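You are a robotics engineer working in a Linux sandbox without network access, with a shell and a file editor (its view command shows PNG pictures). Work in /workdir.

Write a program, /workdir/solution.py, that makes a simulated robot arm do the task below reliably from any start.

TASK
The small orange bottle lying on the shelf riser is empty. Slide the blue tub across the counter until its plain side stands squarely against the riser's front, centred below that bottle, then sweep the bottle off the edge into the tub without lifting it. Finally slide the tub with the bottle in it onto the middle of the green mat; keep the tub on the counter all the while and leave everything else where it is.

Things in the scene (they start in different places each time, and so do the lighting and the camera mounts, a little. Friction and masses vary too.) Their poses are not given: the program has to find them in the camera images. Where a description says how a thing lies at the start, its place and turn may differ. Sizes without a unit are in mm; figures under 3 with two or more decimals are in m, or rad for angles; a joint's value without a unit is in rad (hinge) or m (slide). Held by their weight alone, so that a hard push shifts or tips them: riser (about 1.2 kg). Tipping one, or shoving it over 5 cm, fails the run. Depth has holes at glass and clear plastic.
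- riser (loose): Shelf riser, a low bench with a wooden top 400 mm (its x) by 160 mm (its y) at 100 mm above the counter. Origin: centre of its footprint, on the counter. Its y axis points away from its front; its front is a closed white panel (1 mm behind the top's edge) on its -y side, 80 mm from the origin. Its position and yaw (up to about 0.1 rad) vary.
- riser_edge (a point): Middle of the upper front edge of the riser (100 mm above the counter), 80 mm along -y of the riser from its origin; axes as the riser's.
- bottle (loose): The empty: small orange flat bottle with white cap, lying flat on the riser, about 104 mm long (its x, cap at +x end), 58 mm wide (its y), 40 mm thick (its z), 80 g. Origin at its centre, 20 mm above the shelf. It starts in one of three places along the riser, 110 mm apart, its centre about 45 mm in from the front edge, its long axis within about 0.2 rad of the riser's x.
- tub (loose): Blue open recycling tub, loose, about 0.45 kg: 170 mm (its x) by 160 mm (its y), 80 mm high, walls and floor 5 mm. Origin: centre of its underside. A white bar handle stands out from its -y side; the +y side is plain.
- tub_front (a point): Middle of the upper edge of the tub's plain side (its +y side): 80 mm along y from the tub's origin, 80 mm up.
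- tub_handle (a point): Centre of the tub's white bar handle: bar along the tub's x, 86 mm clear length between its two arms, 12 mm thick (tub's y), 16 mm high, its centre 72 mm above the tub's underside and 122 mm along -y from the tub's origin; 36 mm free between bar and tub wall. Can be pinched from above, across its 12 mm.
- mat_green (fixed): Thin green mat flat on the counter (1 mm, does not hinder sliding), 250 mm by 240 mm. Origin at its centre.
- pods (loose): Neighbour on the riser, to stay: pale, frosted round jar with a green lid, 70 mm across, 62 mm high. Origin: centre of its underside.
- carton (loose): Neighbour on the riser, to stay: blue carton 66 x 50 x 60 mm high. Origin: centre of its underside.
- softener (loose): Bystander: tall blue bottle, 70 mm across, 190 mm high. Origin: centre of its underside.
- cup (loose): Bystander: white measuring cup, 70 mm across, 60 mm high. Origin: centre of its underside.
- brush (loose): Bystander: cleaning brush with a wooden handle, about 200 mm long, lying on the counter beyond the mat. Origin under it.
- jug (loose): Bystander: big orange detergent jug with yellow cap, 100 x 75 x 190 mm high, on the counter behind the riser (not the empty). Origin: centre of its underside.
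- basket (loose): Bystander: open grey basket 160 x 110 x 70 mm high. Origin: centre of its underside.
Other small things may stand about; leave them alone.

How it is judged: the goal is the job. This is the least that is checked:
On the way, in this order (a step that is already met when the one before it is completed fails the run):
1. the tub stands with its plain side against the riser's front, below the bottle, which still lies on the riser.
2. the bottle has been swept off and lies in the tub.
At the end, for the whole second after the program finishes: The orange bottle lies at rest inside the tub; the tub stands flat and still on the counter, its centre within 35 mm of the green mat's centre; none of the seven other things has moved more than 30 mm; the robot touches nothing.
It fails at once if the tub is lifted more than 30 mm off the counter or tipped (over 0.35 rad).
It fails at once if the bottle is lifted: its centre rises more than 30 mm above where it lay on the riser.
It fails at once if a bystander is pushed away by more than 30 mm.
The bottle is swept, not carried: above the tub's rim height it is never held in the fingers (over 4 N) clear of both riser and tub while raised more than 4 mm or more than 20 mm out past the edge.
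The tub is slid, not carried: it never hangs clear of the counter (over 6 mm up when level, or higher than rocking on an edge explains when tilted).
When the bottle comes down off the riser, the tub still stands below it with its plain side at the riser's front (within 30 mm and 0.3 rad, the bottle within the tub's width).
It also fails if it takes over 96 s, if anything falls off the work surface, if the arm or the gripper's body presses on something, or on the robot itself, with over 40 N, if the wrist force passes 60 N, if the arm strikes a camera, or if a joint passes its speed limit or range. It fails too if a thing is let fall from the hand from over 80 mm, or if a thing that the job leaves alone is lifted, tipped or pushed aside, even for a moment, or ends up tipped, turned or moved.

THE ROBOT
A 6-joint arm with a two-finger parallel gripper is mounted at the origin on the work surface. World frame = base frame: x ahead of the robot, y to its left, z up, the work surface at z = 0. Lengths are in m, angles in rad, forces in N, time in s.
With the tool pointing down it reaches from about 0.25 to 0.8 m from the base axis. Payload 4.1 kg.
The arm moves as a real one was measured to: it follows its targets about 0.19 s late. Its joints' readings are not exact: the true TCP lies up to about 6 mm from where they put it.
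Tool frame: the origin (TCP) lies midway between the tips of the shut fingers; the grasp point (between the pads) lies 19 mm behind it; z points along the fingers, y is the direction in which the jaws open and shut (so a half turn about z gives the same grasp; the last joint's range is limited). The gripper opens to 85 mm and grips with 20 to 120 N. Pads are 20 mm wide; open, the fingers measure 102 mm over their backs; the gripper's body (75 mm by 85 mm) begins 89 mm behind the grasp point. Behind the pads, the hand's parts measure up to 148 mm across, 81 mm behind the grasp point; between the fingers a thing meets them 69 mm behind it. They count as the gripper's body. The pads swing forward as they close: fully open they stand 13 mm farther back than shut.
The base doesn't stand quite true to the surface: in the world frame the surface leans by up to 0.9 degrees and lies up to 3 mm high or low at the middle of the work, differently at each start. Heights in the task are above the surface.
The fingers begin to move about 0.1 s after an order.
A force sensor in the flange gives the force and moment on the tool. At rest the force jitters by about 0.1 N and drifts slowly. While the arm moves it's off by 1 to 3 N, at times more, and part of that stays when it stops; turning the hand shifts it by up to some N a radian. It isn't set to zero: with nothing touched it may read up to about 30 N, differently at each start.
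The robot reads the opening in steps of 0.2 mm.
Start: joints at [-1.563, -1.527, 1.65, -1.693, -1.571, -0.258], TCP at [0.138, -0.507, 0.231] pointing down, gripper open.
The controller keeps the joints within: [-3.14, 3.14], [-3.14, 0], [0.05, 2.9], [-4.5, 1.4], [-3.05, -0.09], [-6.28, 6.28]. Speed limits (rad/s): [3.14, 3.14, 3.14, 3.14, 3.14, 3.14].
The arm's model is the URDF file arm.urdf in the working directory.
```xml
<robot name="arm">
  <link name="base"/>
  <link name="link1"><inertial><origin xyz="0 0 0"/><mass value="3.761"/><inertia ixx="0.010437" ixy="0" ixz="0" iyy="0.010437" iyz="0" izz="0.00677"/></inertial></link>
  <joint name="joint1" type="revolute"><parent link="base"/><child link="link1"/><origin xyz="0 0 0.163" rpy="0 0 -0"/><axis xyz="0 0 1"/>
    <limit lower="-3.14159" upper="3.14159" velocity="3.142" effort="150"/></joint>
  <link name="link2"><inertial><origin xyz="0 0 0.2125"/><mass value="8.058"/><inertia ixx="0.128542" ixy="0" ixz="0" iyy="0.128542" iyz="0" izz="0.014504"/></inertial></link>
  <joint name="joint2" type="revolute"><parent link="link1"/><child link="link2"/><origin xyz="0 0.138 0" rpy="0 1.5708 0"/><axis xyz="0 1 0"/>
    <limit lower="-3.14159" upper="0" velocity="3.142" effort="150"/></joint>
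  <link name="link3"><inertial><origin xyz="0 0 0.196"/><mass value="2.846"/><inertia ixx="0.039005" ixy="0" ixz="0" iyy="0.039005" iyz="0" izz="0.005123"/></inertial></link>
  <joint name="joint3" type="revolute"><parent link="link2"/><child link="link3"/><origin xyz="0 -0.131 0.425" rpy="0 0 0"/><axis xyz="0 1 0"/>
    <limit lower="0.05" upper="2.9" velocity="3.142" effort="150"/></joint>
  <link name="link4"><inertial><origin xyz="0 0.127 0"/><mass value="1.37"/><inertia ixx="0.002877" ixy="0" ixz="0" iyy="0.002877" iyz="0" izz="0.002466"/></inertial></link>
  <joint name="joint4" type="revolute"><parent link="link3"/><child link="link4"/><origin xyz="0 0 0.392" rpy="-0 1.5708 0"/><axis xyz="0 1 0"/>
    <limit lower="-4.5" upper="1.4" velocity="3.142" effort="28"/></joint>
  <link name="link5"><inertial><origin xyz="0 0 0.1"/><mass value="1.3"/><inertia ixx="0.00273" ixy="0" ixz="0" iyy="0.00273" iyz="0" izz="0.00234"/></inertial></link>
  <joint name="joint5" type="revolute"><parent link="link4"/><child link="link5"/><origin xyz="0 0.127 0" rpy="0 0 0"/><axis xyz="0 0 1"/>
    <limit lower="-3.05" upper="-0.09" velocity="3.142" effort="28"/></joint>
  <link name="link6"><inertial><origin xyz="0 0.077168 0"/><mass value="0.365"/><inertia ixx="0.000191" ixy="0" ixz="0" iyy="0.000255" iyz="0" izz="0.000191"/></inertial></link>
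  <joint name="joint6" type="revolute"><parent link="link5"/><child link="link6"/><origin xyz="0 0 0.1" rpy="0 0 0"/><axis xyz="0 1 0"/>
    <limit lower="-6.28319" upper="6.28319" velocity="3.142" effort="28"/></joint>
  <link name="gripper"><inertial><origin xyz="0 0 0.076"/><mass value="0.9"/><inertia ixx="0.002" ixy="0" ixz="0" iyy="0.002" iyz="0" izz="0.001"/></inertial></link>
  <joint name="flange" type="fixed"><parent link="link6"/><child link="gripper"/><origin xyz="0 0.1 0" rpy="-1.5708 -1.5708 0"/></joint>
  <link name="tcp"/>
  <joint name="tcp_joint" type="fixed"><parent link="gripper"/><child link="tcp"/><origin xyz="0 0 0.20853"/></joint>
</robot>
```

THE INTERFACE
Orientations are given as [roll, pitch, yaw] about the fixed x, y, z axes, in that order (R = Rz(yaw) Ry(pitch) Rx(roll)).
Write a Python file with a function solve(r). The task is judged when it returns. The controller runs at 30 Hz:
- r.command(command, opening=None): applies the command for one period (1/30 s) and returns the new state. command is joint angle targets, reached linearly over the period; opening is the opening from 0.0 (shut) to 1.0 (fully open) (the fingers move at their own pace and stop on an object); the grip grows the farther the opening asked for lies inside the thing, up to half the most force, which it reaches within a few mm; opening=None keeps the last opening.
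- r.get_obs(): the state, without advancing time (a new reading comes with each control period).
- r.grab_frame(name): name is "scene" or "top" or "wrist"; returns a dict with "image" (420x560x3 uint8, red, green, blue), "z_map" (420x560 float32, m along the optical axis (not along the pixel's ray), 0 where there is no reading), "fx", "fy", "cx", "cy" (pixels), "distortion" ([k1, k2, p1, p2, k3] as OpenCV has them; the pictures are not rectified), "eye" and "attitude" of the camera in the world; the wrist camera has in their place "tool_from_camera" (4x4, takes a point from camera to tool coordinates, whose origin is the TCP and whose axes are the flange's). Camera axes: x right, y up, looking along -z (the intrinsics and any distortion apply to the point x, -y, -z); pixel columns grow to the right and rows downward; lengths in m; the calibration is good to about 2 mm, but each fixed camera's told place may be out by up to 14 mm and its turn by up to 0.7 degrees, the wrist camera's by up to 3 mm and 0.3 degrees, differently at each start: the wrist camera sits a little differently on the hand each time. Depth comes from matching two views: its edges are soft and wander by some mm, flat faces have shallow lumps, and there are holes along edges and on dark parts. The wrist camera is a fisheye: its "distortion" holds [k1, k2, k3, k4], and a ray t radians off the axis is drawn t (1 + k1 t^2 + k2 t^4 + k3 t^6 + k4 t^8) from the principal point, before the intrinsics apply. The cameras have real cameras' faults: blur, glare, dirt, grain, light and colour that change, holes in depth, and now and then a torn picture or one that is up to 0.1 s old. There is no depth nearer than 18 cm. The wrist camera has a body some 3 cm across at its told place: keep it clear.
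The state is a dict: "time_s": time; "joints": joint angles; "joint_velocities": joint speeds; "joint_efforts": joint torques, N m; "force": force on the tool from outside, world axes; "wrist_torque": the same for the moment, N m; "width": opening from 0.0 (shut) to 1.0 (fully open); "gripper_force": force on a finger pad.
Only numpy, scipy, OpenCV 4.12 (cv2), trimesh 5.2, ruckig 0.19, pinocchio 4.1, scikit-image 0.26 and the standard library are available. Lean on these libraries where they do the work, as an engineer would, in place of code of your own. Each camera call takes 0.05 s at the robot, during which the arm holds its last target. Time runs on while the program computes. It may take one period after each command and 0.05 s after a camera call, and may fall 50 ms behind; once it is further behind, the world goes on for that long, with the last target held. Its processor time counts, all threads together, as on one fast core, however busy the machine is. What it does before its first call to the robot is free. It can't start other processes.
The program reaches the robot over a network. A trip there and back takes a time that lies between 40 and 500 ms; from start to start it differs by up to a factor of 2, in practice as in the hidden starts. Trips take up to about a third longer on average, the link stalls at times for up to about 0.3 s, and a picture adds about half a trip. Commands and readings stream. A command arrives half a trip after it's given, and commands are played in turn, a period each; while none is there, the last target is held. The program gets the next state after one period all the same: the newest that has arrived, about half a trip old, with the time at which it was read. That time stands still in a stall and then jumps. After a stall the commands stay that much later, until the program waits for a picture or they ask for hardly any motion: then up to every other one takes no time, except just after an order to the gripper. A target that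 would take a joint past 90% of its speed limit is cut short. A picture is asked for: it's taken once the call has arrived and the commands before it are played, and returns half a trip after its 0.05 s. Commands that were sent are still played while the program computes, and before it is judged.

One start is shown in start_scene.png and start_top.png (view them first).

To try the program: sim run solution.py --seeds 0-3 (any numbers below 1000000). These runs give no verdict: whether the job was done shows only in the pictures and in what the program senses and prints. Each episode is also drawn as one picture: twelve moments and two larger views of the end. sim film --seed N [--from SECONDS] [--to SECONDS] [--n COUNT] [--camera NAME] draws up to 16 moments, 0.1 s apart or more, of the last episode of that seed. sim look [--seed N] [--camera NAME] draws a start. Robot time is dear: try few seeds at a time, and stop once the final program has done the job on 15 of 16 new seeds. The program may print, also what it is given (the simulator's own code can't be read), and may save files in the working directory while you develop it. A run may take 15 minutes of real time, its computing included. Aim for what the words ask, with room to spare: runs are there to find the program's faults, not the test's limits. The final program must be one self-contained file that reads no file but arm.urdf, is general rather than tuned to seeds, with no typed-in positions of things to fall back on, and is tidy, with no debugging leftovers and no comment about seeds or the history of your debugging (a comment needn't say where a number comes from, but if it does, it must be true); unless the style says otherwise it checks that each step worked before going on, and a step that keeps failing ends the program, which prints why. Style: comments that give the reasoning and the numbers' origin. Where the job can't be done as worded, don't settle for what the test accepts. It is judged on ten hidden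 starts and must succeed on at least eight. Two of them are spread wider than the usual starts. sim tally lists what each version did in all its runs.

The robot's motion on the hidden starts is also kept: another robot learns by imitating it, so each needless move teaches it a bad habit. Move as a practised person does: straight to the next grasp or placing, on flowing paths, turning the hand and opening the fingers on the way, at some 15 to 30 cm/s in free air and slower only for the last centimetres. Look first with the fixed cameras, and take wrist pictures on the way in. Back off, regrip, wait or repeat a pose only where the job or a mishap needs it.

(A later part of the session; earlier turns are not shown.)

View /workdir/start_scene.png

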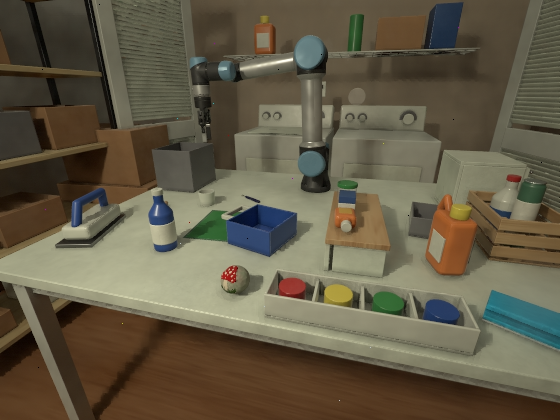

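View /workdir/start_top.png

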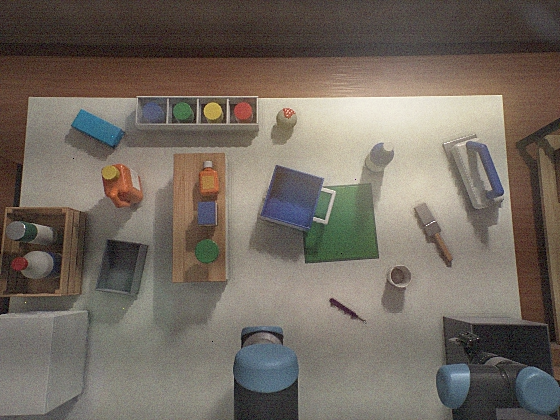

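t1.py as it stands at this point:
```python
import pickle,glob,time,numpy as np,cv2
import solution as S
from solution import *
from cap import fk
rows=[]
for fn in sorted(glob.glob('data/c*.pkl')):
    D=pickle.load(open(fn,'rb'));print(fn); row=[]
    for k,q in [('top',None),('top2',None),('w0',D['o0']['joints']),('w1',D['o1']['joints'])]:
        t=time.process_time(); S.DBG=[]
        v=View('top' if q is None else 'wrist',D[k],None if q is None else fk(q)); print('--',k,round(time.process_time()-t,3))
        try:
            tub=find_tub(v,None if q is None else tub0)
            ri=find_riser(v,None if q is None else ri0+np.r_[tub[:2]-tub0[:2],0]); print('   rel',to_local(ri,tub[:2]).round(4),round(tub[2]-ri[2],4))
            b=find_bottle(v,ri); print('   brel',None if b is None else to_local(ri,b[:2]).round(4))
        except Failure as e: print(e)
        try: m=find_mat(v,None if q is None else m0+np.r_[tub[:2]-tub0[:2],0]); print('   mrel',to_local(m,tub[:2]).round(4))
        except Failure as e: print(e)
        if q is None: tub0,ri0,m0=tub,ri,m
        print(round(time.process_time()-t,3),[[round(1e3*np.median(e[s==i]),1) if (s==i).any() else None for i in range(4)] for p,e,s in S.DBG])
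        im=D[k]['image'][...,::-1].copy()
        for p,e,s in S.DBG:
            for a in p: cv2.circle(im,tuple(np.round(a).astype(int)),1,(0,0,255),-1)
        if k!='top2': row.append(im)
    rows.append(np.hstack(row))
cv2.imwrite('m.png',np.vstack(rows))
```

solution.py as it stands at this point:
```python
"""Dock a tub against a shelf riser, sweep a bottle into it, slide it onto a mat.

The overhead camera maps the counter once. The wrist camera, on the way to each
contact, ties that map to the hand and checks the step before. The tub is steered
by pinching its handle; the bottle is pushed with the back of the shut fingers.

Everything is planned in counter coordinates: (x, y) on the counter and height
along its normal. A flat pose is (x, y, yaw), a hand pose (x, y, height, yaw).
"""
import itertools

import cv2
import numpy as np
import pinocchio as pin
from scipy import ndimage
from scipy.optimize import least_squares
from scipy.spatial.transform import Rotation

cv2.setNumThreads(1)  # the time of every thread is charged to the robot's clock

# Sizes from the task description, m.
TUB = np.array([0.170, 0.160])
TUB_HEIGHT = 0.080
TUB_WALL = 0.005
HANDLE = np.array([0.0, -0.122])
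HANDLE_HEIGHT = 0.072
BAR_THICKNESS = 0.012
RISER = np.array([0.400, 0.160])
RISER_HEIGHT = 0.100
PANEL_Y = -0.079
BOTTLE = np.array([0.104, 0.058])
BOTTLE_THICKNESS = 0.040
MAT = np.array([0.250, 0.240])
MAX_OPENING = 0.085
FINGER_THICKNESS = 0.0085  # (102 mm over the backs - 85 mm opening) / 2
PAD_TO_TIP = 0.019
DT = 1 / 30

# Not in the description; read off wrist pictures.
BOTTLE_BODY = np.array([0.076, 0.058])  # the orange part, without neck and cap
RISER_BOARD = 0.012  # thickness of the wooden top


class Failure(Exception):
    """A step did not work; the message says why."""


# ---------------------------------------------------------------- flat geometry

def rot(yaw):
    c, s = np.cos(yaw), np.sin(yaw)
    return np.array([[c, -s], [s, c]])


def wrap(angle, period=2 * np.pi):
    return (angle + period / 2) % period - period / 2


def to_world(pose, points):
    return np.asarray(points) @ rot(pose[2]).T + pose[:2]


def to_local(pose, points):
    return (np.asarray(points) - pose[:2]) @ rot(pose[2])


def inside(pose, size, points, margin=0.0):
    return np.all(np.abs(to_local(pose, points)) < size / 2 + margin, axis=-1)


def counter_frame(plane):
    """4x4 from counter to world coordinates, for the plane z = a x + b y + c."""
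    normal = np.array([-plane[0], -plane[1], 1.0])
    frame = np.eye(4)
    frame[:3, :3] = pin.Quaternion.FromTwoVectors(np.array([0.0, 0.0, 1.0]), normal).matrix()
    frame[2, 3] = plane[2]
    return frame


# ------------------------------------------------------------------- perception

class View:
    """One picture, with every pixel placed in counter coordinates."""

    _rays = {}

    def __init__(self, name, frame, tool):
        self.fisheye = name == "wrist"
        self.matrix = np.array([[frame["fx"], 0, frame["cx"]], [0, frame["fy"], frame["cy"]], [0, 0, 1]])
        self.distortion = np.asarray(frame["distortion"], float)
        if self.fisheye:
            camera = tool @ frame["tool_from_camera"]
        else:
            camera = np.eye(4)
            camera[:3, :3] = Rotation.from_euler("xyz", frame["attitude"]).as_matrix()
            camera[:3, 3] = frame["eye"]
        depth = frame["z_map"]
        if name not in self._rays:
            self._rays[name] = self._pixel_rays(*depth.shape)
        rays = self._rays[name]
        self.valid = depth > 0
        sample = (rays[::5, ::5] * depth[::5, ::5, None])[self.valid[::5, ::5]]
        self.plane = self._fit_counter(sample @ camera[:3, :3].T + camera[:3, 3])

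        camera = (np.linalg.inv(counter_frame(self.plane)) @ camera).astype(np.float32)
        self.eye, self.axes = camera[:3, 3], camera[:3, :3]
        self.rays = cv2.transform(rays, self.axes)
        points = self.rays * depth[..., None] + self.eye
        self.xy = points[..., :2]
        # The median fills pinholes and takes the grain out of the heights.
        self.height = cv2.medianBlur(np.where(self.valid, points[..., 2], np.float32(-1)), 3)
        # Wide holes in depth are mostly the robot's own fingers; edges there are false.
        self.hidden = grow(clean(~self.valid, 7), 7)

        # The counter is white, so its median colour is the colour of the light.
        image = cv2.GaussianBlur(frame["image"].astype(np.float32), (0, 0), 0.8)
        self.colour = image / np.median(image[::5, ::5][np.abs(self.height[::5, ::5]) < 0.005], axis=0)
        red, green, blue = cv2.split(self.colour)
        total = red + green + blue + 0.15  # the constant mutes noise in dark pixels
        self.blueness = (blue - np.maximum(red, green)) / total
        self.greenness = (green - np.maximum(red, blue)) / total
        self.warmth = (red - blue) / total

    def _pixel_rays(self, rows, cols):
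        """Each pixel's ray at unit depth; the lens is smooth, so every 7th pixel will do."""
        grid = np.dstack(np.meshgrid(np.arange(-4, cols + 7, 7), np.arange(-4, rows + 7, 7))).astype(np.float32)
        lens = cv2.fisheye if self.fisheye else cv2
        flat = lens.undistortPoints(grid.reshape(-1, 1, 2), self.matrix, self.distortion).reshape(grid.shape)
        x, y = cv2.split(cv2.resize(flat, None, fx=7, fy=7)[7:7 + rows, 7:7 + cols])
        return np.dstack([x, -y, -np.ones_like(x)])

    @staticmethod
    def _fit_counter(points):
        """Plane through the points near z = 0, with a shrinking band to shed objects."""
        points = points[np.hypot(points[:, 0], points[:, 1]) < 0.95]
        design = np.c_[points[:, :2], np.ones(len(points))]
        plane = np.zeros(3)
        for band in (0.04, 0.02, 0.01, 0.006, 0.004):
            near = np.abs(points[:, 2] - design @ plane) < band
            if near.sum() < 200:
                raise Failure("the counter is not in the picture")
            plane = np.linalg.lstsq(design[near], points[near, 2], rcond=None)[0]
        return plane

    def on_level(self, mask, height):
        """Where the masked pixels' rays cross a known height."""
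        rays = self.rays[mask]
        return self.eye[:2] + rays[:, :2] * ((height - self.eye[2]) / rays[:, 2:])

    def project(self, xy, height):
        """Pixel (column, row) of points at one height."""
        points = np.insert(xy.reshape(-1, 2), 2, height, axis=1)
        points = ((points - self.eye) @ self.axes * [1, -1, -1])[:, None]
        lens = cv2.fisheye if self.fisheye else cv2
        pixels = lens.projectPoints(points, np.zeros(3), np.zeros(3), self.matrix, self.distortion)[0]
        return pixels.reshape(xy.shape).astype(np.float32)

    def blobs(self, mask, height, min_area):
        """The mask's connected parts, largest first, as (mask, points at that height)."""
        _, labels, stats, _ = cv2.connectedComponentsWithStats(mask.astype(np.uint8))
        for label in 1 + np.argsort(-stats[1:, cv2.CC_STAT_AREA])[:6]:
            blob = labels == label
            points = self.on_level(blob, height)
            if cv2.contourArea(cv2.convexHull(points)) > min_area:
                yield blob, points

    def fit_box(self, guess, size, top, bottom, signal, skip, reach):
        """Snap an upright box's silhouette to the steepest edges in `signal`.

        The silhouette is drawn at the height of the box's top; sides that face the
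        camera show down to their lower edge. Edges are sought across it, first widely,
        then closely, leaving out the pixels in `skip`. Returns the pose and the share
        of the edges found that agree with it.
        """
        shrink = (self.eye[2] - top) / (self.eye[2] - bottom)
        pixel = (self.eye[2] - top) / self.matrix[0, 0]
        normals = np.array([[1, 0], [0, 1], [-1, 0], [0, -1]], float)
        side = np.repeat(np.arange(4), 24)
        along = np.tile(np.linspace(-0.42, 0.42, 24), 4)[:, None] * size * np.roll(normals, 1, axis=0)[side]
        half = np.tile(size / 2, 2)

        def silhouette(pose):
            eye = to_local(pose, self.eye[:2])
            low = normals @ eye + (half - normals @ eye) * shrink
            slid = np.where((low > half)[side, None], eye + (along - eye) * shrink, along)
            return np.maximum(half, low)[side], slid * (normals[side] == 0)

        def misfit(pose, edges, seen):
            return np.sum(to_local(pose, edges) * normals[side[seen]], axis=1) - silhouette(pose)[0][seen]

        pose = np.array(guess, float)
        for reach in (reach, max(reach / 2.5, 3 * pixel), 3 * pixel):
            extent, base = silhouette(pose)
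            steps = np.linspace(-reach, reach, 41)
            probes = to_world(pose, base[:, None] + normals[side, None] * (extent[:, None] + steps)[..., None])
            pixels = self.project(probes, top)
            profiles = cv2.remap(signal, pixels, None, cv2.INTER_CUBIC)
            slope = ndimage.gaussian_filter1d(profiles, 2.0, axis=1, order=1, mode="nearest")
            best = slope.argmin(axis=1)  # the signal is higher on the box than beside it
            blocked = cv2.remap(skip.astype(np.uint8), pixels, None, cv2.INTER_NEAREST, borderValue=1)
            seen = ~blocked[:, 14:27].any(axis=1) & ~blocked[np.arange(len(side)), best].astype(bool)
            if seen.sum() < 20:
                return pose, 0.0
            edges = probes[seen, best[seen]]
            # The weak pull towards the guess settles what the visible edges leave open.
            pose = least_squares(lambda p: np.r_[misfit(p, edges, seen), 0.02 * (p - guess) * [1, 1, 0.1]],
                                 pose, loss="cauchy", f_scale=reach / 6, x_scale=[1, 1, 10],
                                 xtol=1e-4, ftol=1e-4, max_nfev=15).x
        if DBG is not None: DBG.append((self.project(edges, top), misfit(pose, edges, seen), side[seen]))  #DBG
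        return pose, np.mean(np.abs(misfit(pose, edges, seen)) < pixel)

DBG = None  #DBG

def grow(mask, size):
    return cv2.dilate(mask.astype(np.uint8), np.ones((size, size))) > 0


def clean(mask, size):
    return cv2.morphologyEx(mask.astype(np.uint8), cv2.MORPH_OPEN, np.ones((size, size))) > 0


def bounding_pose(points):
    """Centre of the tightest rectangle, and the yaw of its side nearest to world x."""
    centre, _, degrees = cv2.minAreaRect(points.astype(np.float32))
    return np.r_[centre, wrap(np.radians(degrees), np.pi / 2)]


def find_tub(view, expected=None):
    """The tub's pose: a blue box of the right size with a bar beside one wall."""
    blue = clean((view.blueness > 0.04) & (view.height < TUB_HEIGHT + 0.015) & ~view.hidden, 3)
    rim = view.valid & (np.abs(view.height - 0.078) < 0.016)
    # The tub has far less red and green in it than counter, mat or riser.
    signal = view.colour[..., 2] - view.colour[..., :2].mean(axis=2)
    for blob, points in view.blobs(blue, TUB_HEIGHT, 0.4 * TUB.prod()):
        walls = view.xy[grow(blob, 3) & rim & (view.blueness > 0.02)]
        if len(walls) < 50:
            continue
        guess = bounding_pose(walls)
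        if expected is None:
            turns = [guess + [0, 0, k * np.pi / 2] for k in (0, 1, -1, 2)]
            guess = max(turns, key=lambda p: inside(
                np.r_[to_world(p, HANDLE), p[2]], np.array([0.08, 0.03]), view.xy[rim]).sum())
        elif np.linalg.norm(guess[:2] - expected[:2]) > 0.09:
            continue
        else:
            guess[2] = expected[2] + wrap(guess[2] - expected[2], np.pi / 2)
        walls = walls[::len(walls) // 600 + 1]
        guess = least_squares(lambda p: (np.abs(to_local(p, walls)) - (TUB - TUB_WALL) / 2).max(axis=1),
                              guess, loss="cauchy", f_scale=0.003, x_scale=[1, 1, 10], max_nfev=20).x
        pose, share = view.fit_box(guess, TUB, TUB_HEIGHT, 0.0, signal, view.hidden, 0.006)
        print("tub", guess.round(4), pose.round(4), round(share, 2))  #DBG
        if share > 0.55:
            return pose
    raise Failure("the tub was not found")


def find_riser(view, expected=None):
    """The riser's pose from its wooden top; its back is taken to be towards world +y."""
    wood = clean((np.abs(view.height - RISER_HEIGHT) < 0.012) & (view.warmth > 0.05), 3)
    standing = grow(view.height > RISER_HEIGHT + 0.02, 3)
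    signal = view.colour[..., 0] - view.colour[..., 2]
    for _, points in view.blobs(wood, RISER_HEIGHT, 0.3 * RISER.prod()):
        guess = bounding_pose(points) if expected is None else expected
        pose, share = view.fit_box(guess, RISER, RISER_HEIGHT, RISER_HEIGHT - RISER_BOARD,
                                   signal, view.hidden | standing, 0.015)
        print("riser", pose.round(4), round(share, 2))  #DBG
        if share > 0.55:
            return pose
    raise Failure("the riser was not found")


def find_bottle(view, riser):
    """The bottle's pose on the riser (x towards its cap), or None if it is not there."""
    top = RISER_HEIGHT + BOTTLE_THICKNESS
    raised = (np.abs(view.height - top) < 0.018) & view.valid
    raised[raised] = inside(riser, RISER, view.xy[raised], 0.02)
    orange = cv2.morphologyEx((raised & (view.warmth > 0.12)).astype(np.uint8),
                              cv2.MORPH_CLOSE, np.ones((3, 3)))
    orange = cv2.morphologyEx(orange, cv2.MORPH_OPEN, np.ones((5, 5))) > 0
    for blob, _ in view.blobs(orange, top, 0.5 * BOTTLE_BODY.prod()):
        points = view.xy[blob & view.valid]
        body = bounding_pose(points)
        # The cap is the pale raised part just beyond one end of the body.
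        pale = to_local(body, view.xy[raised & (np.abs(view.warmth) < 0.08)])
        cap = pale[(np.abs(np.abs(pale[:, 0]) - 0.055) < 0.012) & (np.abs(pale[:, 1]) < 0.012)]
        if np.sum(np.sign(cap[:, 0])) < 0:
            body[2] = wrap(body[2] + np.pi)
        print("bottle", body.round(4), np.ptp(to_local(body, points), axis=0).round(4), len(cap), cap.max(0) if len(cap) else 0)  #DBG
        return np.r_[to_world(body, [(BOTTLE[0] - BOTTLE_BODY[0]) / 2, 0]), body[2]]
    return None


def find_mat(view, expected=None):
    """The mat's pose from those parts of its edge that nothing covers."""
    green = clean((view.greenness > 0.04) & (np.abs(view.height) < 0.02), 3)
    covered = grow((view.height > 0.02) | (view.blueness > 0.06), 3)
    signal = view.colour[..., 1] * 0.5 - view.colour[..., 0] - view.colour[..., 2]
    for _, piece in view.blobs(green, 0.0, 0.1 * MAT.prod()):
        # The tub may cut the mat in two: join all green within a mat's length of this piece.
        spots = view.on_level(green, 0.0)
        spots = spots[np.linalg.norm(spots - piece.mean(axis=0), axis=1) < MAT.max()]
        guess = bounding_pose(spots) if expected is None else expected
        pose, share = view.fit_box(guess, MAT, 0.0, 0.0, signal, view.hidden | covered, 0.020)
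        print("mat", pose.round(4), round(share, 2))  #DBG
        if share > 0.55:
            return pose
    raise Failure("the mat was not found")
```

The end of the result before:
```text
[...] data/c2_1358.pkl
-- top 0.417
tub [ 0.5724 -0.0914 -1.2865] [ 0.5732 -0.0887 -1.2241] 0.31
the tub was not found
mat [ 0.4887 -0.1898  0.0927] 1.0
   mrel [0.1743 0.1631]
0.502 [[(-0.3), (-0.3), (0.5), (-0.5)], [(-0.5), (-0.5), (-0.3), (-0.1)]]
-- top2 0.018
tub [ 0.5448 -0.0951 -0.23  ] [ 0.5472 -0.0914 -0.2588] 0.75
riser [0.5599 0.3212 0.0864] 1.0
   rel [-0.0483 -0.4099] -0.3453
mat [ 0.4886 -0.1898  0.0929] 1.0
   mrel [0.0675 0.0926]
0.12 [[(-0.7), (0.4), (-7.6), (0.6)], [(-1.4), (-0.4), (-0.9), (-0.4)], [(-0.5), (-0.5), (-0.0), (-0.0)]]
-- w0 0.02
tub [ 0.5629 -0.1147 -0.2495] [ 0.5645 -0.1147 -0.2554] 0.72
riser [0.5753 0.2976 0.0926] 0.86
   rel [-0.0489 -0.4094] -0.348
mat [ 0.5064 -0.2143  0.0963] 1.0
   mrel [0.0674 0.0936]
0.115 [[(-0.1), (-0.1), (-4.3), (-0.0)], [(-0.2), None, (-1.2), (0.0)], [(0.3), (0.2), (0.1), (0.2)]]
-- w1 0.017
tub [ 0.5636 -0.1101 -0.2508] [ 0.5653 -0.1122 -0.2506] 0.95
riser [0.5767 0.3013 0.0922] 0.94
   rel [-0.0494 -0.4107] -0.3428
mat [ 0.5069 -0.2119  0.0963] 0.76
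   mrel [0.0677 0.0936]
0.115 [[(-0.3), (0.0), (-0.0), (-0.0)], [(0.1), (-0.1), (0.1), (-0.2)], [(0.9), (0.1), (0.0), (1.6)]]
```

```bash
cd /workdir; python - <<'E'
s=open('solution.py').read()
a=s.index("def find_tub"); b=s.index("def find_riser")
s=s[:a]+'''def find_tub(view, expected=None):
    """The tub's pose: a blue box of the right size with a bar beside one wall."""
    blue = clean((view.blueness > 0.04) & (view.height < TUB_HEIGHT + 0.015) & ~view.hidden, 3)
    rim = view.valid & (view.height > 0.05) & (view.height < TUB_HEIGHT + 0.012)
    signal = view.colour[..., 2] - view.colour[..., :2].mean(axis=2)
    if expected is None:
        guesses = []
        for _, points in view.blobs(blue, TUB_HEIGHT, 0.6 * TUB.prod()):
            turns = [bounding_pose(points) + [0, 0, k * np.pi / 2] for k in (0, 1, -1, 2)]
            guesses.append(max(turns, key=lambda p: inside(
                np.r_[to_world(p, HANDLE), p[2]], np.array([0.08, 0.03]), view.xy[rim]).sum()))
    else:
        # From close by the fingers hide part of the outline, but depth shows the walls well.
        walls = view.xy[blue & rim]
        walls = walls[inside(expected, TUB, walls, 0.06)]
        walls = walls[::len(walls) // 600 + 1]
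        if len(walls) < 100:
            raise Failure("the tub is not where it should be")
        guess = expected
        for scale in (0.03, 0.003):
            guess = least_squares(lambda p: (np.abs(to_local(p, walls)) - (TUB - TUB_WALL) / 2).max(axis=1),
                                  guess, loss="cauchy", f_scale=scale, x_scale=[1, 1, 10], max_nfev=15).x
        guesses = [guess]
    for guess in guesses:
        pose, share = view.fit_box(guess, TUB, TUB_HEIGHT, 0.0, signal, view.hidden,
                                   0.015 if expected is None else 0.006)
        print("tub", guess.round(4), pose.round(4), round(share, 2))  #DBG
        if share > 0.55:
            return pose
    raise Failure("the tub was not found")


'''+s[b:]
s=s.replace("""            if seen.sum() < 20:""","""            seen &= extent - half[side] < 0.010  # a tall wall's foot is lost in glare and shadow
            if seen.sum() < 20:""")
open('solution.py','w').write(s)
E
python t1.py | sed 's/np.float64//g' | grep -v -e bottle -e brel -e ^mat -e ^riser
```

```text
data/c0_1357.pkl
-- top 0.028
tub [ 0.6328 -0.0689 -0.1529] [ 0.6378 -0.0693 -0.155 ] 1.0
   rel [ 0.1122 -0.2241] -0.1708
   mrel [0.1328 0.1954]
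0.115 [[(0.0), (0.5), None, (0.4)], [(-2.3), (-0.3), (-0.9), (-0.3)], [(-1.0), (-0.5), (-0.5), (-0.5)]]
-- top2 0.039
tub [ 0.6328 -0.0687 -0.1496] [ 0.6378 -0.0694 -0.1581] 1.0
   rel [ 0.1129 -0.2237] -0.1712
   mrel [0.1328 0.1954]
0.12 [[(0.0), (0.4), None, (0.3)], [(-2.4), (-0.1), (-1.3), (-0.3)], [(-0.9), (-0.5), (-0.5), (-0.5)]]
-- w0 0.019
tub [ 0.6417 -0.0587 -0.1409] [ 0.6435 -0.0529 -0.1454] 0.68
   rel [ 0.1113 -0.2185] -0.1631
   mrel [0.1334 0.202 ]
0.1 [[(-0.1), (-2.8), None, (-0.1)], [(-2.4), (-1.0), (-0.1), (-0.2)], [(-0.0), (0.0), (-0.0), (-0.0)]]
-- w1 0.014
tub [ 0.6419 -0.0533 -0.1523] [ 0.6436 -0.0568 -0.166 ] 0.52
the tub was not found
   mrel [0.1324 0.1995]
0.085 [[(0.0), (-0.5), None, (-1.7)], [(-0.1), (-0.0), (0.0), (-0.0)]]
data/c1_1359.pkl
-- top 0.02
tub [ 0.648  -0.0121 -0.028 ] [ 0.6542 -0.0126 -0.0214] 1.0
   rel [ 0.2055 -0.2294] 0.0626
   mrel [0.1247 0.2142]
0.102 [[(-0.0), (1.1), None, (0.8)], [(-0.5), (-0.5), (-0.5), (-0.8)], [(-0.0), (-0.0), (-0.0), (-0.0)]]
-- top2 0.014
tub [ 0.6474 -0.0118 -0.0238] [ 0.6546 -0.0124 -0.0249] 1.0
   rel [ 0.2058 -0.2292] 0.0587
   mrel [0.125  0.2145]
0.092 [[(0.1), (1.1), None, (1.2)], [(-0.6), (-0.6), (-0.4), (-0.3)], [(-0.1), (0.0), (-0.4), (-0.0)]]
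-- w0 0.015
tub [ 0.6454 -0.015  -0.0209] [ 0.6454 -0.0143 -0.0145] 0.55
the tub was not found
   mrel [0.131  0.2162]
0.068 [[None, (-0.1), None, (-2.5)], [(0.0), (0.2), (-0.0), (0.2)]]
-- w1 0.014
tub [ 0.6452 -0.0097 -0.017 ] [ 0.647  -0.012  -0.0316] 0.76
   rel [ 0.2059 -0.2299] 0.0484
   mrel [0.1236 0.2138]
0.098 [[(-0.0), (-0.1), None, (-0.7)], [(0.0), (-0.4), None, (-0.4)], [(0.0), (0.1), (0.0), (0.0)]]
data/c2_1358.pkl
-- top 0.015
tub [ 0.5425 -0.0887 -0.2606] [ 0.5473 -0.0913 -0.2571] 0.75
   rel [-0.0483 -0.4098] -0.3439
   mrel [0.0675 0.0926]
0.093 [[(-0.6), (0.4), (-7.5), (0.6)], [(-1.4), (-0.5), (-1.1), (-0.4)], [(-0.5), (-0.5), (-0.3), (-0.1)]]
-- top2 0.013
tub [ 0.5426 -0.0886 -0.2606] [ 0.5473 -0.0914 -0.2588] 0.75
   rel [-0.0482 -0.41  ] -0.3452
   mrel [0.0676 0.0925]
0.09 [[(-0.5), (0.5), (-7.4), (0.5)], [(-1.4), (-0.4), (-0.9), (-0.4)], [(-0.5), (-0.5), (-0.0), (-0.0)]]
-- w0 0.017
tub [ 0.5626 -0.1146 -0.249 ] [ 0.5645 -0.1146 -0.2544] 0.77
the riser was not found
   mrel [0.0674 0.0937]
0.091 [[(-0.1), (-0.1), (-4.0), (-0.1)], [(0.2), (0.3), (0.1), (0.2)]]
-- w1 0.017
tub [ 0.5634 -0.1097 -0.2497] [ 0.565  -0.1121 -0.2517] 0.97
   rel [-0.0499 -0.4105] -0.3444
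   mrel [0.0676 0.0935]
0.121 [[(0.0), None, None, (0.0)], [(0.1), (-0.2), (0.0), (-0.3)], [(0.9), (0.0), (0.0), (0.1)]]
```

```bash
cd /workdir; python - <<'E'
s=open('solution.py').read()
a=s.index("def find_tub"); b=s.index("def find_riser")
s=s[:a]+'''def find_tub(view):
    """The tub from afar: a blue box of the right size with a bar beside one wall."""
    blue = clean((view.blueness > 0.04) & (view.height < TUB_HEIGHT + 0.015), 3)
    raised = view.xy[view.valid & (view.height > 0.04) & (view.height < TUB_HEIGHT + 0.012)]
    signal = view.colour[..., 2] - view.colour[..., :2].mean(axis=2)
    for _, points in view.blobs(blue, TUB_HEIGHT, 0.6 * TUB.prod()):
        turns = [bounding_pose(points) + [0, 0, k * np.pi / 2] for k in (0, 1, -1, 2)]
        guess = max(turns, key=lambda p: inside(
            np.r_[to_world(p, HANDLE), p[2]], np.array([0.08, 0.03]), raised).sum())
        pose, share = view.fit_box(guess, TUB, TUB_HEIGHT, 0.0, signal, view.hidden, 0.015)
        print("tub", guess.round(4), pose.round(4), round(share, 2))  #DBG
        if share > 0.55:
            return pose
    raise Failure("the tub was not found")


def refine_tub(view, expected):
    """The tub from close by: the fingers hide part of its outline, but depth shows its walls."""
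    mask = view.valid & (view.blueness > 0.02) & (view.height > 0.03) & (view.height < TUB_HEIGHT + 0.008)
    walls = np.c_[view.xy[mask], view.height[mask]]
    walls = walls[inside(expected, TUB, walls[:, :2], 0.06)]
    walls = walls[::len(walls) // 800 + 1]
    if len(walls) < 150:
        raise Failure("the tub is not where it should be")
    middle = np.tile(TUB - TUB_WALL, 2) / 2
    # Below the rim the camera sees the face of each wall that is turned towards it.
    face = np.where(walls[:, 2] < TUB_HEIGHT - 0.004, TUB_WALL / 2, 0.0)[:, None]

    def misfit(pose):
        local, eye = to_local(pose, walls[:, :2]), to_local(pose, view.eye[:2])
        return (np.c_[local, -local] - middle - face * np.tanh((np.r_[eye, -eye] - middle) / 0.01)).max(axis=1)

    pose = expected
    for scale in (0.02, 0.002):
        pose = least_squares(misfit, pose, loss="cauchy", f_scale=scale, x_scale=[1, 1, 10], max_nfev=20).x
    print("tubw", pose.round(4), np.mean(np.abs(misfit(pose)) < 0.004).round(2))  #DBG
    if np.mean(np.abs(misfit(pose)) < 0.004) < 0.55:
        raise Failure("the tub's walls do not fit the picture")
    return pose


'''+s[b:]
s=s.replace("extent - half[side] < 0.010","extent - half[side] < 0.007").replace("0.3 * RISER.prod()","0.15 * RISER.prod()")
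s+='''

def bottle_in_tub(view, tub):
    """Whether a bottle's worth of orange lies between the tub's walls, below its rim."""
    orange = clean(view.valid & (view.warmth > 0.08) & (view.height > 0.008)
                   & (view.height < TUB_HEIGHT - 0.005), 3)
    points = view.xy[orange]
    points = points[inside(tub, TUB - 2 * TUB_WALL, points)]
    cells = np.unique(np.round(points / 0.004), axis=0)
    print("orange cm2", len(cells) * 0.16)  #DBG
    return len(cells) * 0.004 ** 2 > 0.0008  # a quarter of the body's narrow side


def find_obstacles(view, tub):
    """Points (x, y, height) of all that stands on the counter, bar the tub and its handle."""
    # A wider median lets things about 1 cm high show above the 4 mm grain.
    mask = clean(cv2.medianBlur(view.height, 5) > 0.009, 3) & (view.height > 0.009) & view.valid
    # Soft edges in depth smear a skirt round each thing; keep only what is near its local top.
    mask &= view.height > 0.5 * cv2.dilate(view.height, np.ones((5, 5)))
    points = np.c_[view.xy[mask], view.height[mask]]
    handle = np.r_[to_world(tub, HANDLE), tub[2]]
    own = inside(tub, TUB, points[:, :2], 0.018) | inside(handle, HANDLE_SIZE, points[:, :2], 0.018)
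    return points[~(own & (points[:, 2] < TUB_HEIGHT + 0.015)) & (points[:, 2] < 0.25)]


# --------------------------------------------------------------------- planning

def smoothstep(s):
    s = np.clip(s, 0, 1)
    return s * s * (3 - 2 * s)


def bezier(controls, count):
    controls = np.asarray(controls, float)
    return BPoly(controls[:, None], [0, 1])(np.linspace(0, 1, count))


def rounded(corners, radii):
    """Dense path through hand poses, each inner corner cut by an arc of about its radius."""
    corners = np.asarray(corners, float)
    pieces = [corners[:1]]
    for before, corner, after, radius in zip(corners, corners[1:], corners[2:], radii):
        ends = [corner + (other - corner) * min(0.5, radius / max(np.linalg.norm((other - corner)[:3]), 1e-6))
                for other in (before, after)]
        pieces.append(bezier([ends[0], corner, ends[1]], 20))
    return np.vstack(pieces + [corners[-1:]])


def hand_on(tub, height=GRIP_HEIGHT):
    """Hand pose(s) over the handle of the tub pose(s), jaws across the bar."""
    x, y, yaw = np.moveaxis(np.asarray(tub), -1, 0)
    return np.stack([x - HANDLE[1] * np.sin(yaw), y + HANDLE[1] * np.cos(yaw), height + 0 * x, yaw], axis=-1)


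def tub_in(hand):
    return np.r_[hand[:2] - rot(hand[3]) @ HANDLE, hand[3]]


class SlidePlanner:
    """Chooses the shortest gentle curve that keeps tub and hand clear of other things."""

    CELL = 0.004
    ROOM = 0.030  # clearance beyond which nothing is gained

    def __init__(self, obstacles, riser):
        self.riser = riser
        # The riser is known better from its fitted pose than from its soft edges in depth.
        obstacles = obstacles[~inside(riser, RISER, obstacles[:, :2], 0.015)]
        self.to_any = self._distances(obstacles)
        self.to_tall = self._distances(obstacles[obstacles[:, 2] > GRIP_HEIGHT - 0.010])
        self.body = self._border(TUB)
        # Handle and hand ride above low things. The hand is 85 mm by at most 148 mm.
        self.hand = np.vstack([self._border(HANDLE_SIZE), self._border(np.array([0.085, 0.148]))]) + HANDLE

    @staticmethod
    def _border(size):
        steps = np.linspace(-1, 1, 9)
        return np.array([(a, b) for a in steps for b in steps if max(abs(a), abs(b)) == 1]) * size / 2

    def _cells(self, xy):
        return np.moveaxis((xy + 1.0) / self.CELL, -1, 0)

    def _distances(self, points):
        free = np.ones((round(2.0 / self.CELL),) * 2, np.uint8)
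        points = points[np.abs(points[:, :2]).max(axis=1) < 0.99]
        free[tuple(np.round(self._cells(points[:, :2])).astype(int))] = 0
        return cv2.distanceTransform(free, cv2.DIST_L2, 5) * self.CELL

    def clearances(self, path):
        """For each tub pose, the room to the other things and to the riser."""
        c, s = np.cos(path[:, 2:]), np.sin(path[:, 2:])
        body, hand = (path[:, None, :2] + np.dstack([c * p[:, 0] - s * p[:, 1], s * p[:, 0] + c * p[:, 1]])
                      for p in (self.body, self.hand))
        others = np.minimum(ndimage.map_coordinates(self.to_any, self._cells(body), order=1).min(axis=1),
                            ndimage.map_coordinates(self.to_tall, self._cells(hand), order=1).min(axis=1))
        return others, (np.abs(to_local(self.riser, body)) - RISER / 2).max(axis=2).min(axis=1)

    def _cost(self, path, docked):
        others, riser = self.clearances(path)
        # Close to the docked pose the riser is meant to be near, in step with the distance.
        wanted = np.minimum(0.020, 0.5 * np.linalg.norm((path - docked) * [1, 1, 0.2], axis=1))
        crowding = np.maximum(self.ROOM - others, 0) / self.ROOM
        scraping = np.maximum(wanted - riser, 0) / 0.020
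        length = np.linalg.norm(np.diff(hand_on(path) * [1, 1, 1, 0.1], axis=0), axis=1).sum()
        return length + sum(0.5 * (x ** 2).max() + 0.5 * (x ** 2).mean() for x in (crowding, scraping))

    def _curves(self, free, docked):
        """Curves from a pose in the open to the docked one, arriving head-on and already turned."""
        across, inward = rot(docked[2]).T
        span = np.linalg.norm(docked[:2] - free[:2])
        s = np.linspace(0, 1, 40)
        for bow, lead, turned in itertools.product((0, -0.3, 0.3, -0.6, 0.6), (0.3, 0.6), (0.75, 0.4)):
            first = free[:2] + 0.2 * (docked[:2] - free[:2]) + bow * span * across
            xy = bezier([free[:2], first, docked[:2] - lead * span * inward, docked[:2]], len(s))
            yield np.c_[xy, free[2] + wrap(docked[2] - free[2]) * smoothstep(s / turned)]

    def _best(self, options, docked):
        path = min(options, key=lambda option: option[1] + self._cost(option[0], docked))[0]
        room = self.clearances(path)[0]
        print("room", room.min().round(3), room[[0, -1]].round(3), self.clearances(path)[1][::4].round(3))  #DBG
        if room.min() < min(0.004, room[0], room[-1]):
            raise Failure("there is no clear way to slide the tub")
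        return path

    def to_riser(self, tub, docked):
        return self._best([(curve, 0.0) for curve in self._curves(tub, docked)], docked)

    def to_mat(self, tub, mat):
        """The tub keeps its turn and goes to the very middle unless something stands close by."""
        def price(change):
            room = self.clearances((np.r_[mat[:2], tub[2]] + change)[None])[0][0]
            return (np.maximum(self.ROOM - room, 0) / self.ROOM) ** 2 + np.linalg.norm(change * [15, 15, 0.4])

        shifts = (0, -0.007, 0.007)
        change = min(map(np.array, itertools.product(shifts, shifts, (0, -0.1, 0.1, -0.2, 0.2))), key=price)
        print("change", change)  #DBG
        goal = np.r_[mat[:2], tub[2]] + change
        return self._best([(curve[::-1], 0.0) for curve in self._curves(goal, tub)], tub)


# ----------------------------------------------------------------------- motion

class Arm:
    """Streams hand poses, given in counter coordinates, to the robot."""

    def __init__(self, robot):
        self.robot = robot
        self.model = pin.buildModelFromUrdf("arm.urdf")
        self.data = self.model.createData()
        self.tcp = self.model.getFrameId("tcp")
        self.state = robot.get_obs()
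        self.q = np.array(self.state["joints"])
        self.plane = self.plane_goal = np.zeros(3)
        self.opening = self.state["width"] * MAX_OPENING
        self.pose = self.measured()
        self.log, self.views, self.tag = [], [], ""  #DBG

    def tool(self, q):
        pin.framesForwardKinematics(self.model, self.data, np.asarray(q, float))
        return self.data.oMf[self.tcp].homogeneous

    def measured(self):
        tool = np.linalg.inv(counter_frame(self.plane)) @ self.tool(self.state["joints"])
        return np.r_[tool[:3, 3], np.arctan2(tool[1, 0], tool[0, 0])]

    def send(self, pose):
        """One control period towards `pose`, the fingers square to the counter."""
        self.plane = self.plane + 0.2 * (self.plane_goal - self.plane)  # a new plane is eased in
        goal = np.eye(4)
        goal[:3, :3], goal[:3, 3] = pin.rpy.rpyToMatrix(np.pi, 0, pose[3]), pose[:3]
        goal = counter_frame(self.plane) @ goal
        q = self.q.copy()
        for _ in range(10):
            tool = self.tool(q)
            error = np.r_[goal[:3, 3] - tool[:3, 3], pin.log3(goal[:3, :3] @ tool[:3, :3].T)]
            if np.abs(error).max() < 1e-6:
                break
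            q += np.linalg.solve(pin.computeFrameJacobian(
                self.model, self.data, q, self.tcp, pin.LOCAL_WORLD_ALIGNED), error)
        if np.abs(error).max() > 1e-4 or np.abs(q - self.q).max() > 2.5 * DT:
            raise Failure(f"the hand cannot reach {np.round(pose, 3)}")
        self.q, self.pose = q, np.array(pose)
        self.state = self.robot.command(q, self.opening / MAX_OPENING)
        self.log.append((self.tag, self.pose, self.measured(), self.state))  #DBG

    def hold(self, seconds):
        for _ in range(round(seconds / DT)):
            self.send(self.pose)

    @staticmethod
    def timed(path, speed, last=None):
        """Poses a period apart along `path`; `last` = (distance, speed) slows the end."""
        run = np.r_[0, np.cumsum(np.linalg.norm(np.diff(path, axis=0) * [1, 1, 1, TURN_RADIUS], axis=1))]
        s = np.linspace(0, run[-1] + 1e-6, 400)
        limit = np.full(len(s), speed)
        if last:
            limit[s > s[-1] - last[0]] = last[1]
        limit[[0, -1]] = 0
        # Fastest speed from which every limit ahead and behind is met at ACCELERATION.
        v = np.sqrt((limit ** 2 + 2 * ACCELERATION * np.abs(s[:, None] - s)).min(axis=1))
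        t = np.r_[0, np.cumsum(2 * np.diff(s) / (v[1:] + v[:-1]))]
        s = np.interp(np.arange(-2 * DT, t[-1] + 3 * DT, DT), t, s)
        poses = np.column_stack([np.interp(s, run, column) for column in path.T])
        return ndimage.uniform_filter1d(poses, 5, axis=0, mode="nearest")  # softens the jerk

    def move(self, path, speed, last=None, each=None):
        for pose in self.timed(np.vstack([self.pose, path]), speed, last):
            if each:
                each()
            self.send(pose)

    def look(self, name, analyse):
        """Take a picture and analyse it; a torn or dazzled picture is taken again."""
        for tries_left in (2, 1, 0):
            frame = self.robot.grab_frame(name)
            self.state = self.robot.get_obs()
            self.views.append((self.tag, name, frame, self.state))  #DBG
            try:
                view = View(name, frame, self.tool(self.state["joints"]))
                result = analyse(view)
            except Failure as failure:
                print("retry", failure)  #DBG
                if not tries_left:
                    raise
            else:
                if name == "wrist":
                    self.plane_goal = view.plane
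                return result


# ------------------------------------------------------------------------- task

class Job:
    def __init__(self, robot):
        self.arm = Arm(robot)

    def survey(self, view):
        self.tub, self.riser, self.mat = find_tub(view), find_riser(view), find_mat(view)
        self.bottle = find_bottle(view, self.riser)
        if self.bottle is None:
            raise Failure("the bottle was not found on the riser")
        self.obstacles = find_obstacles(view, self.tub)

    def anchor(self, view):
        tub = refine_tub(view, self.tub)
        shift = np.r_[tub[:2] - self.tub[:2], 0]
        self.tub = tub
        self.riser, self.bottle, self.mat = self.riser + shift, self.bottle + shift, self.mat + shift
        self.obstacles = self.obstacles + shift

    def docked(self):
        along = to_local(self.riser, self.bottle[:2])[0]
        return np.r_[to_world(self.riser, [along, PANEL_Y - TUB[1] / 2]), self.riser[2]]

    def grip(self):
        arm = self.arm
        arm.tag = "descend"
        arm.move(rounded([arm.pose, hand_on(self.tub, CLEAR_HEIGHT), hand_on(self.tub)], [0.04]), FREE_SPEED, (0.03, 0.10))
        arm.tag = "close"
        arm.hold(0.15)
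        arm.opening = 0.0
        arm.hold(1.0)
        print("width", arm.state["width"] * 85, arm.state["gripper_force"])

    def release(self):
        self.arm.tag = "open"
        self.arm.opening = HANDLE_OPENING
        self.arm.hold(0.5)

    def run(self):
        arm = self.arm
        arm.look("top", self.survey)
        arm.tag = "approach"
        arm.opening = HANDLE_OPENING
        over = hand_on(self.tub, 0.23)
        over[:2] += rot(over[3]) @ [-0.05, 0.0]
        arm.move([over], FREE_SPEED)
        arm.hold(0.15)
        arm.look("wrist", self.anchor)
        planner = SlidePlanner(self.obstacles, self.riser)
        docked = self.docked()
        path = planner.to_riser(self.tub, docked)
        self.grip()
        arm.tag = "slide"
        beyond = np.r_[to_world(docked, [0, 0.003]), docked[2]]
        print("docked", docked, hand_on(docked))
        arm.move(hand_on(np.vstack([path, beyond])), SLIDE_SPEED, (0.012, 0.010))
        arm.tag = "pressed"
        arm.hold(0.8)
        self.tub = docked
        self.release()
        arm.tag = "over"
        up = arm.pose + [0, 0, 0.1, 0]
        over = np.r_[to_world(docked, [-0.02, 0.07]), 0.20, docked[2]]
        def shut():
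            if arm.pose[2] > CLEAR_HEIGHT:
                arm.opening = 0.0
        arm.move(rounded([arm.pose, up, over], [0.06]), FREE_SPEED, each=shut)
        arm.hold(0.15)
        def second(view):
            self.tub = refine_tub(view, self.tub)
            before = self.riser
            self.riser = find_riser(view, self.riser)
            self.bottle = find_bottle(view, self.riser)
            print("riser moved", to_local(before, self.riser[:2]), "dock error", to_local(self.docked(), self.tub[:2]), self.tub[2] - self.riser[2])
        arm.look("wrist", second)
        arm.tag = "sweep"
        along, depth = to_local(self.riser, to_world(self.bottle, [-0.006, 0]))
        back = depth + 0.029 + 0.04 * abs(np.sin(self.bottle[2] - self.riser[2])) + 0.025
        def at(y, h):
            return np.r_[to_world(self.riser, [along, y]), h, self.riser[2]]
        arm.move(rounded([arm.pose, at(back, 0.17), at(back, 0.11), at(back - 0.03, 0.11)], [0.025, 0.012]), 0.2)
        arm.move([at(-0.080 + 0.015, 0.11)], 0.07)
        def opens():
            if arm.pose[2] > 0.13:
                arm.opening = HANDLE_OPENING
        over = hand_on(self.tub, 0.17)
        over[:2] += rot(over[3]) @ [-0.02, 0.03]
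        arm.tag = "back"
        arm.move([over], FREE_SPEED, each=opens)
        arm.hold(0.15)
        def third(view):
            self.tub = refine_tub(view, self.tub)
            print("in tub", bottle_in_tub(view, self.tub))
        arm.look("wrist", third)
        path = planner.to_mat(self.tub, self.mat)
        self.grip()
        arm.tag = "slide2"
        arm.move(hand_on(path), SLIDE_SPEED)
        arm.hold(0.3)
        self.tub = path[-1]
        self.release()
        arm.tag = "leave"
        arm.move([arm.pose + [0, 0, 0.14, 0]], FREE_SPEED)
        arm.hold(0.15)
        def last(view):
            tub = refine_tub(view, self.tub)
            print("in tub", bottle_in_tub(view, tub), "off", tub[:2] - self.mat[:2], tub[:2] - find_mat(view, self.mat)[:2])
        arm.look("wrist", last)


def solve(r):
    job = Job(r)
    try:
        job.run()
    except Failure as failure:
        print(f"Stopped: {failure}.")
    finally:  #DBG
        import pickle  #DBG
        job.arm.views.append(("end", "top", r.grab_frame("top"), r.get_obs()))  #DBG
        key = "%d" % (abs(job.arm.views[0][2]["eye"][0]) * 1e6 % 1e4)  #DBG
        print("key", key)  #DBG
        pickle.dump((job.arm.log, job.arm.views), open(f"data/r{key}.pkl", "wb"))  #DBG
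'''
s=s.replace("from scipy.optimize","from scipy.interpolate import BPoly\nfrom scipy.optimize")
s=s.replace("HANDLE_HEIGHT = 0.072","HANDLE_SIZE = np.array([0.110, 0.012])\nHANDLE_HEIGHT = 0.072")
s=s.replace("""

class Failure""","""
GRIP_HEIGHT = HANDLE_HEIGHT - PAD_TO_TIP  # puts the middle of the pads on the bar
CLEAR_HEIGHT = TUB_HEIGHT + 0.030
HANDLE_OPENING = 0.038  # 13 mm between pad and bar, 14 mm between finger and tub wall
FREE_SPEED = 0.28
SLIDE_SPEED = 0.16
ACCELERATION = 0.7
TURN_RADIUS = 0.2  # m of travel that a radian of turn counts as


class Failure""",1)
open('solution.py','w').write(s)
E
sed -i 's/tub=find_tub(v,None if q is None else tub0)/tub=find_tub(v) if q is None else refine_tub(v,tub0)/' t1.py
python t1.py | sed 's/np.float64//g' | grep -e '^--' -e ' rel' -e tubw -e not
cat > t2.py <<'E'
import pickle,glob,time
from solution import *
ims=[]
for fn in sorted(glob.glob('data/c*.pkl')):
    D=pickle.load(open(fn,'rb')); j=Job.__new__(Job); v=View('top',D['top'],None); j.survey(v)
    t=time.process_time(); p=SlidePlanner(j.obstacles,j.riser); a=p.to_riser(j.tub,j.docked()); print(time.process_time()-t); b=p.to_mat(j.docked(),j.mat);print(time.process_time()-t)
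    im=np.full((700,1000,3),255,'u1'); px=lambda q:np.round(np.c_[.5-q[:,1],.9-q[:,0]]*1000).astype('i4')
    for q,h in zip(px(j.obstacles),j.obstacles[:,2]): cv2.circle(im,tuple(q),2,(0,0,int(min(255,h*1500))),-1)
    for P,c in((a,(255,0,0)),(b,(0,160,0))):
        for q in P[::3]: cv2.polylines(im,[px(to_world(q,np.array([[-1,-1],[1,-1],[1,1],[-1,1]])*TUB/2))],True,c)
        cv2.polylines(im,[px(hand_on(P))],False,c,2)
    ims.append(cv2.resize(im,None,fx=.66,fy=.66,interpolation=cv2.INTER_AREA))
cv2.imwrite('m.png',np.hstack(ims))
E
python t2.py
```

View /workdir/m.png

```text
-- top 0.061
   rel [ 0.1122 -0.2241] -0.1708
-- top2 0.104
   rel [ 0.1129 -0.2237] -0.1712
-- w0 0.113
tubw [ 0.6439 -0.0576 -0.1421] 0.91
   rel [ 0.1114 -0.2234] -0.1604
-- w1 0.074
tubw [ 0.6438 -0.0551 -0.152 ] 0.89
   rel [ 0.1102 -0.2249] -0.1743
-- top 0.272
   rel [ 0.2055 -0.2294] 0.0626
-- top2 0.021
   rel [ 0.2058 -0.2292] 0.0587
-- w0 0.021
tubw [ 0.6472 -0.0134 -0.0207] 0.8
   rel [ 0.2035 -0.2318] 0.0505
-- w1 0.019
tubw [ 0.6472 -0.0116 -0.0176] 0.91
   rel [ 0.206  -0.2295] 0.0625
-- top 0.224
   rel [-0.0489 -0.4097] -0.3439
-- top2 0.029
   rel [-0.0486 -0.4099] -0.3441
-- w0 0.03
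tubw [ 0.5644 -0.1144 -0.2548] 0.89
the riser was not found
-- w1 0.018
tubw [ 0.5648 -0.112  -0.2506] 0.91
   rel [-0.0499 -0.4104] -0.3428
tub [ 0.6328 -0.0689 -0.1529] [ 0.6378 -0.0693 -0.155 ] 1.0
riser [0.5222 0.153  0.0158] 0.93
mat [ 0.5378 -0.2833  0.1598] 1.0
bottle [ 0.6208  0.1219 -0.0059] [0.0814 0.0562] 38 [0.06056229 0.00877929]
room 0.053 [0.053 0.101] [0.051 0.047 0.043 0.039 0.034 0.03  0.024 0.018 0.011 0.004]
0.05627987999999995
change [ 0.   0.  -0.1]
room 0.028 [0.101 0.028] [-0.001  0.028  0.058  0.09   0.121  0.152  0.181  0.208  0.233  0.255]
0.105239788
tub [ 0.648  -0.0121 -0.028 ] [ 0.6542 -0.0126 -0.0214] 1.0
riser [ 0.4687  0.2333 -0.0841] 1.0
mat [ 0.514  -0.217  -0.0738] 1.0
bottle [ 0.4543  0.2025 -0.1858] [0.0831 0.0525] 32 [0.05950831 0.00735265]
room 0.075 [0.075 0.146] [0.066 0.062 0.059 0.057 0.055 0.051 0.046 0.038 0.027 0.013]
0.05028489599999997
change [0 0 0]
room 0.066 [0.146 0.066] [-0.001  0.028  0.059  0.092  0.125  0.158  0.19   0.22   0.247  0.27 ]
0.08402745000000023
tub [ 0.5425 -0.0887 -0.2606] [ 0.5466 -0.0913 -0.2571] 1.0
riser [0.5599 0.3211 0.0868] 1.0
mat [ 0.4887 -0.1898  0.0927] 1.0
bottle [0.4423 0.2768 0.0014] [0.0825 0.0556] 37 [0.06295593 0.01101633]
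room 0.138 [0.138 0.195] [0.226 0.209 0.19  0.17  0.148 0.124 0.099 0.073 0.044 0.018]
0.045596730999999835
change [0 0 0]
room 0.11 [0.195 0.11 ] [-0.001  0.033  0.07   0.109  0.149  0.189  0.227  0.264  0.297  0.325]
0.09002426200000002
```

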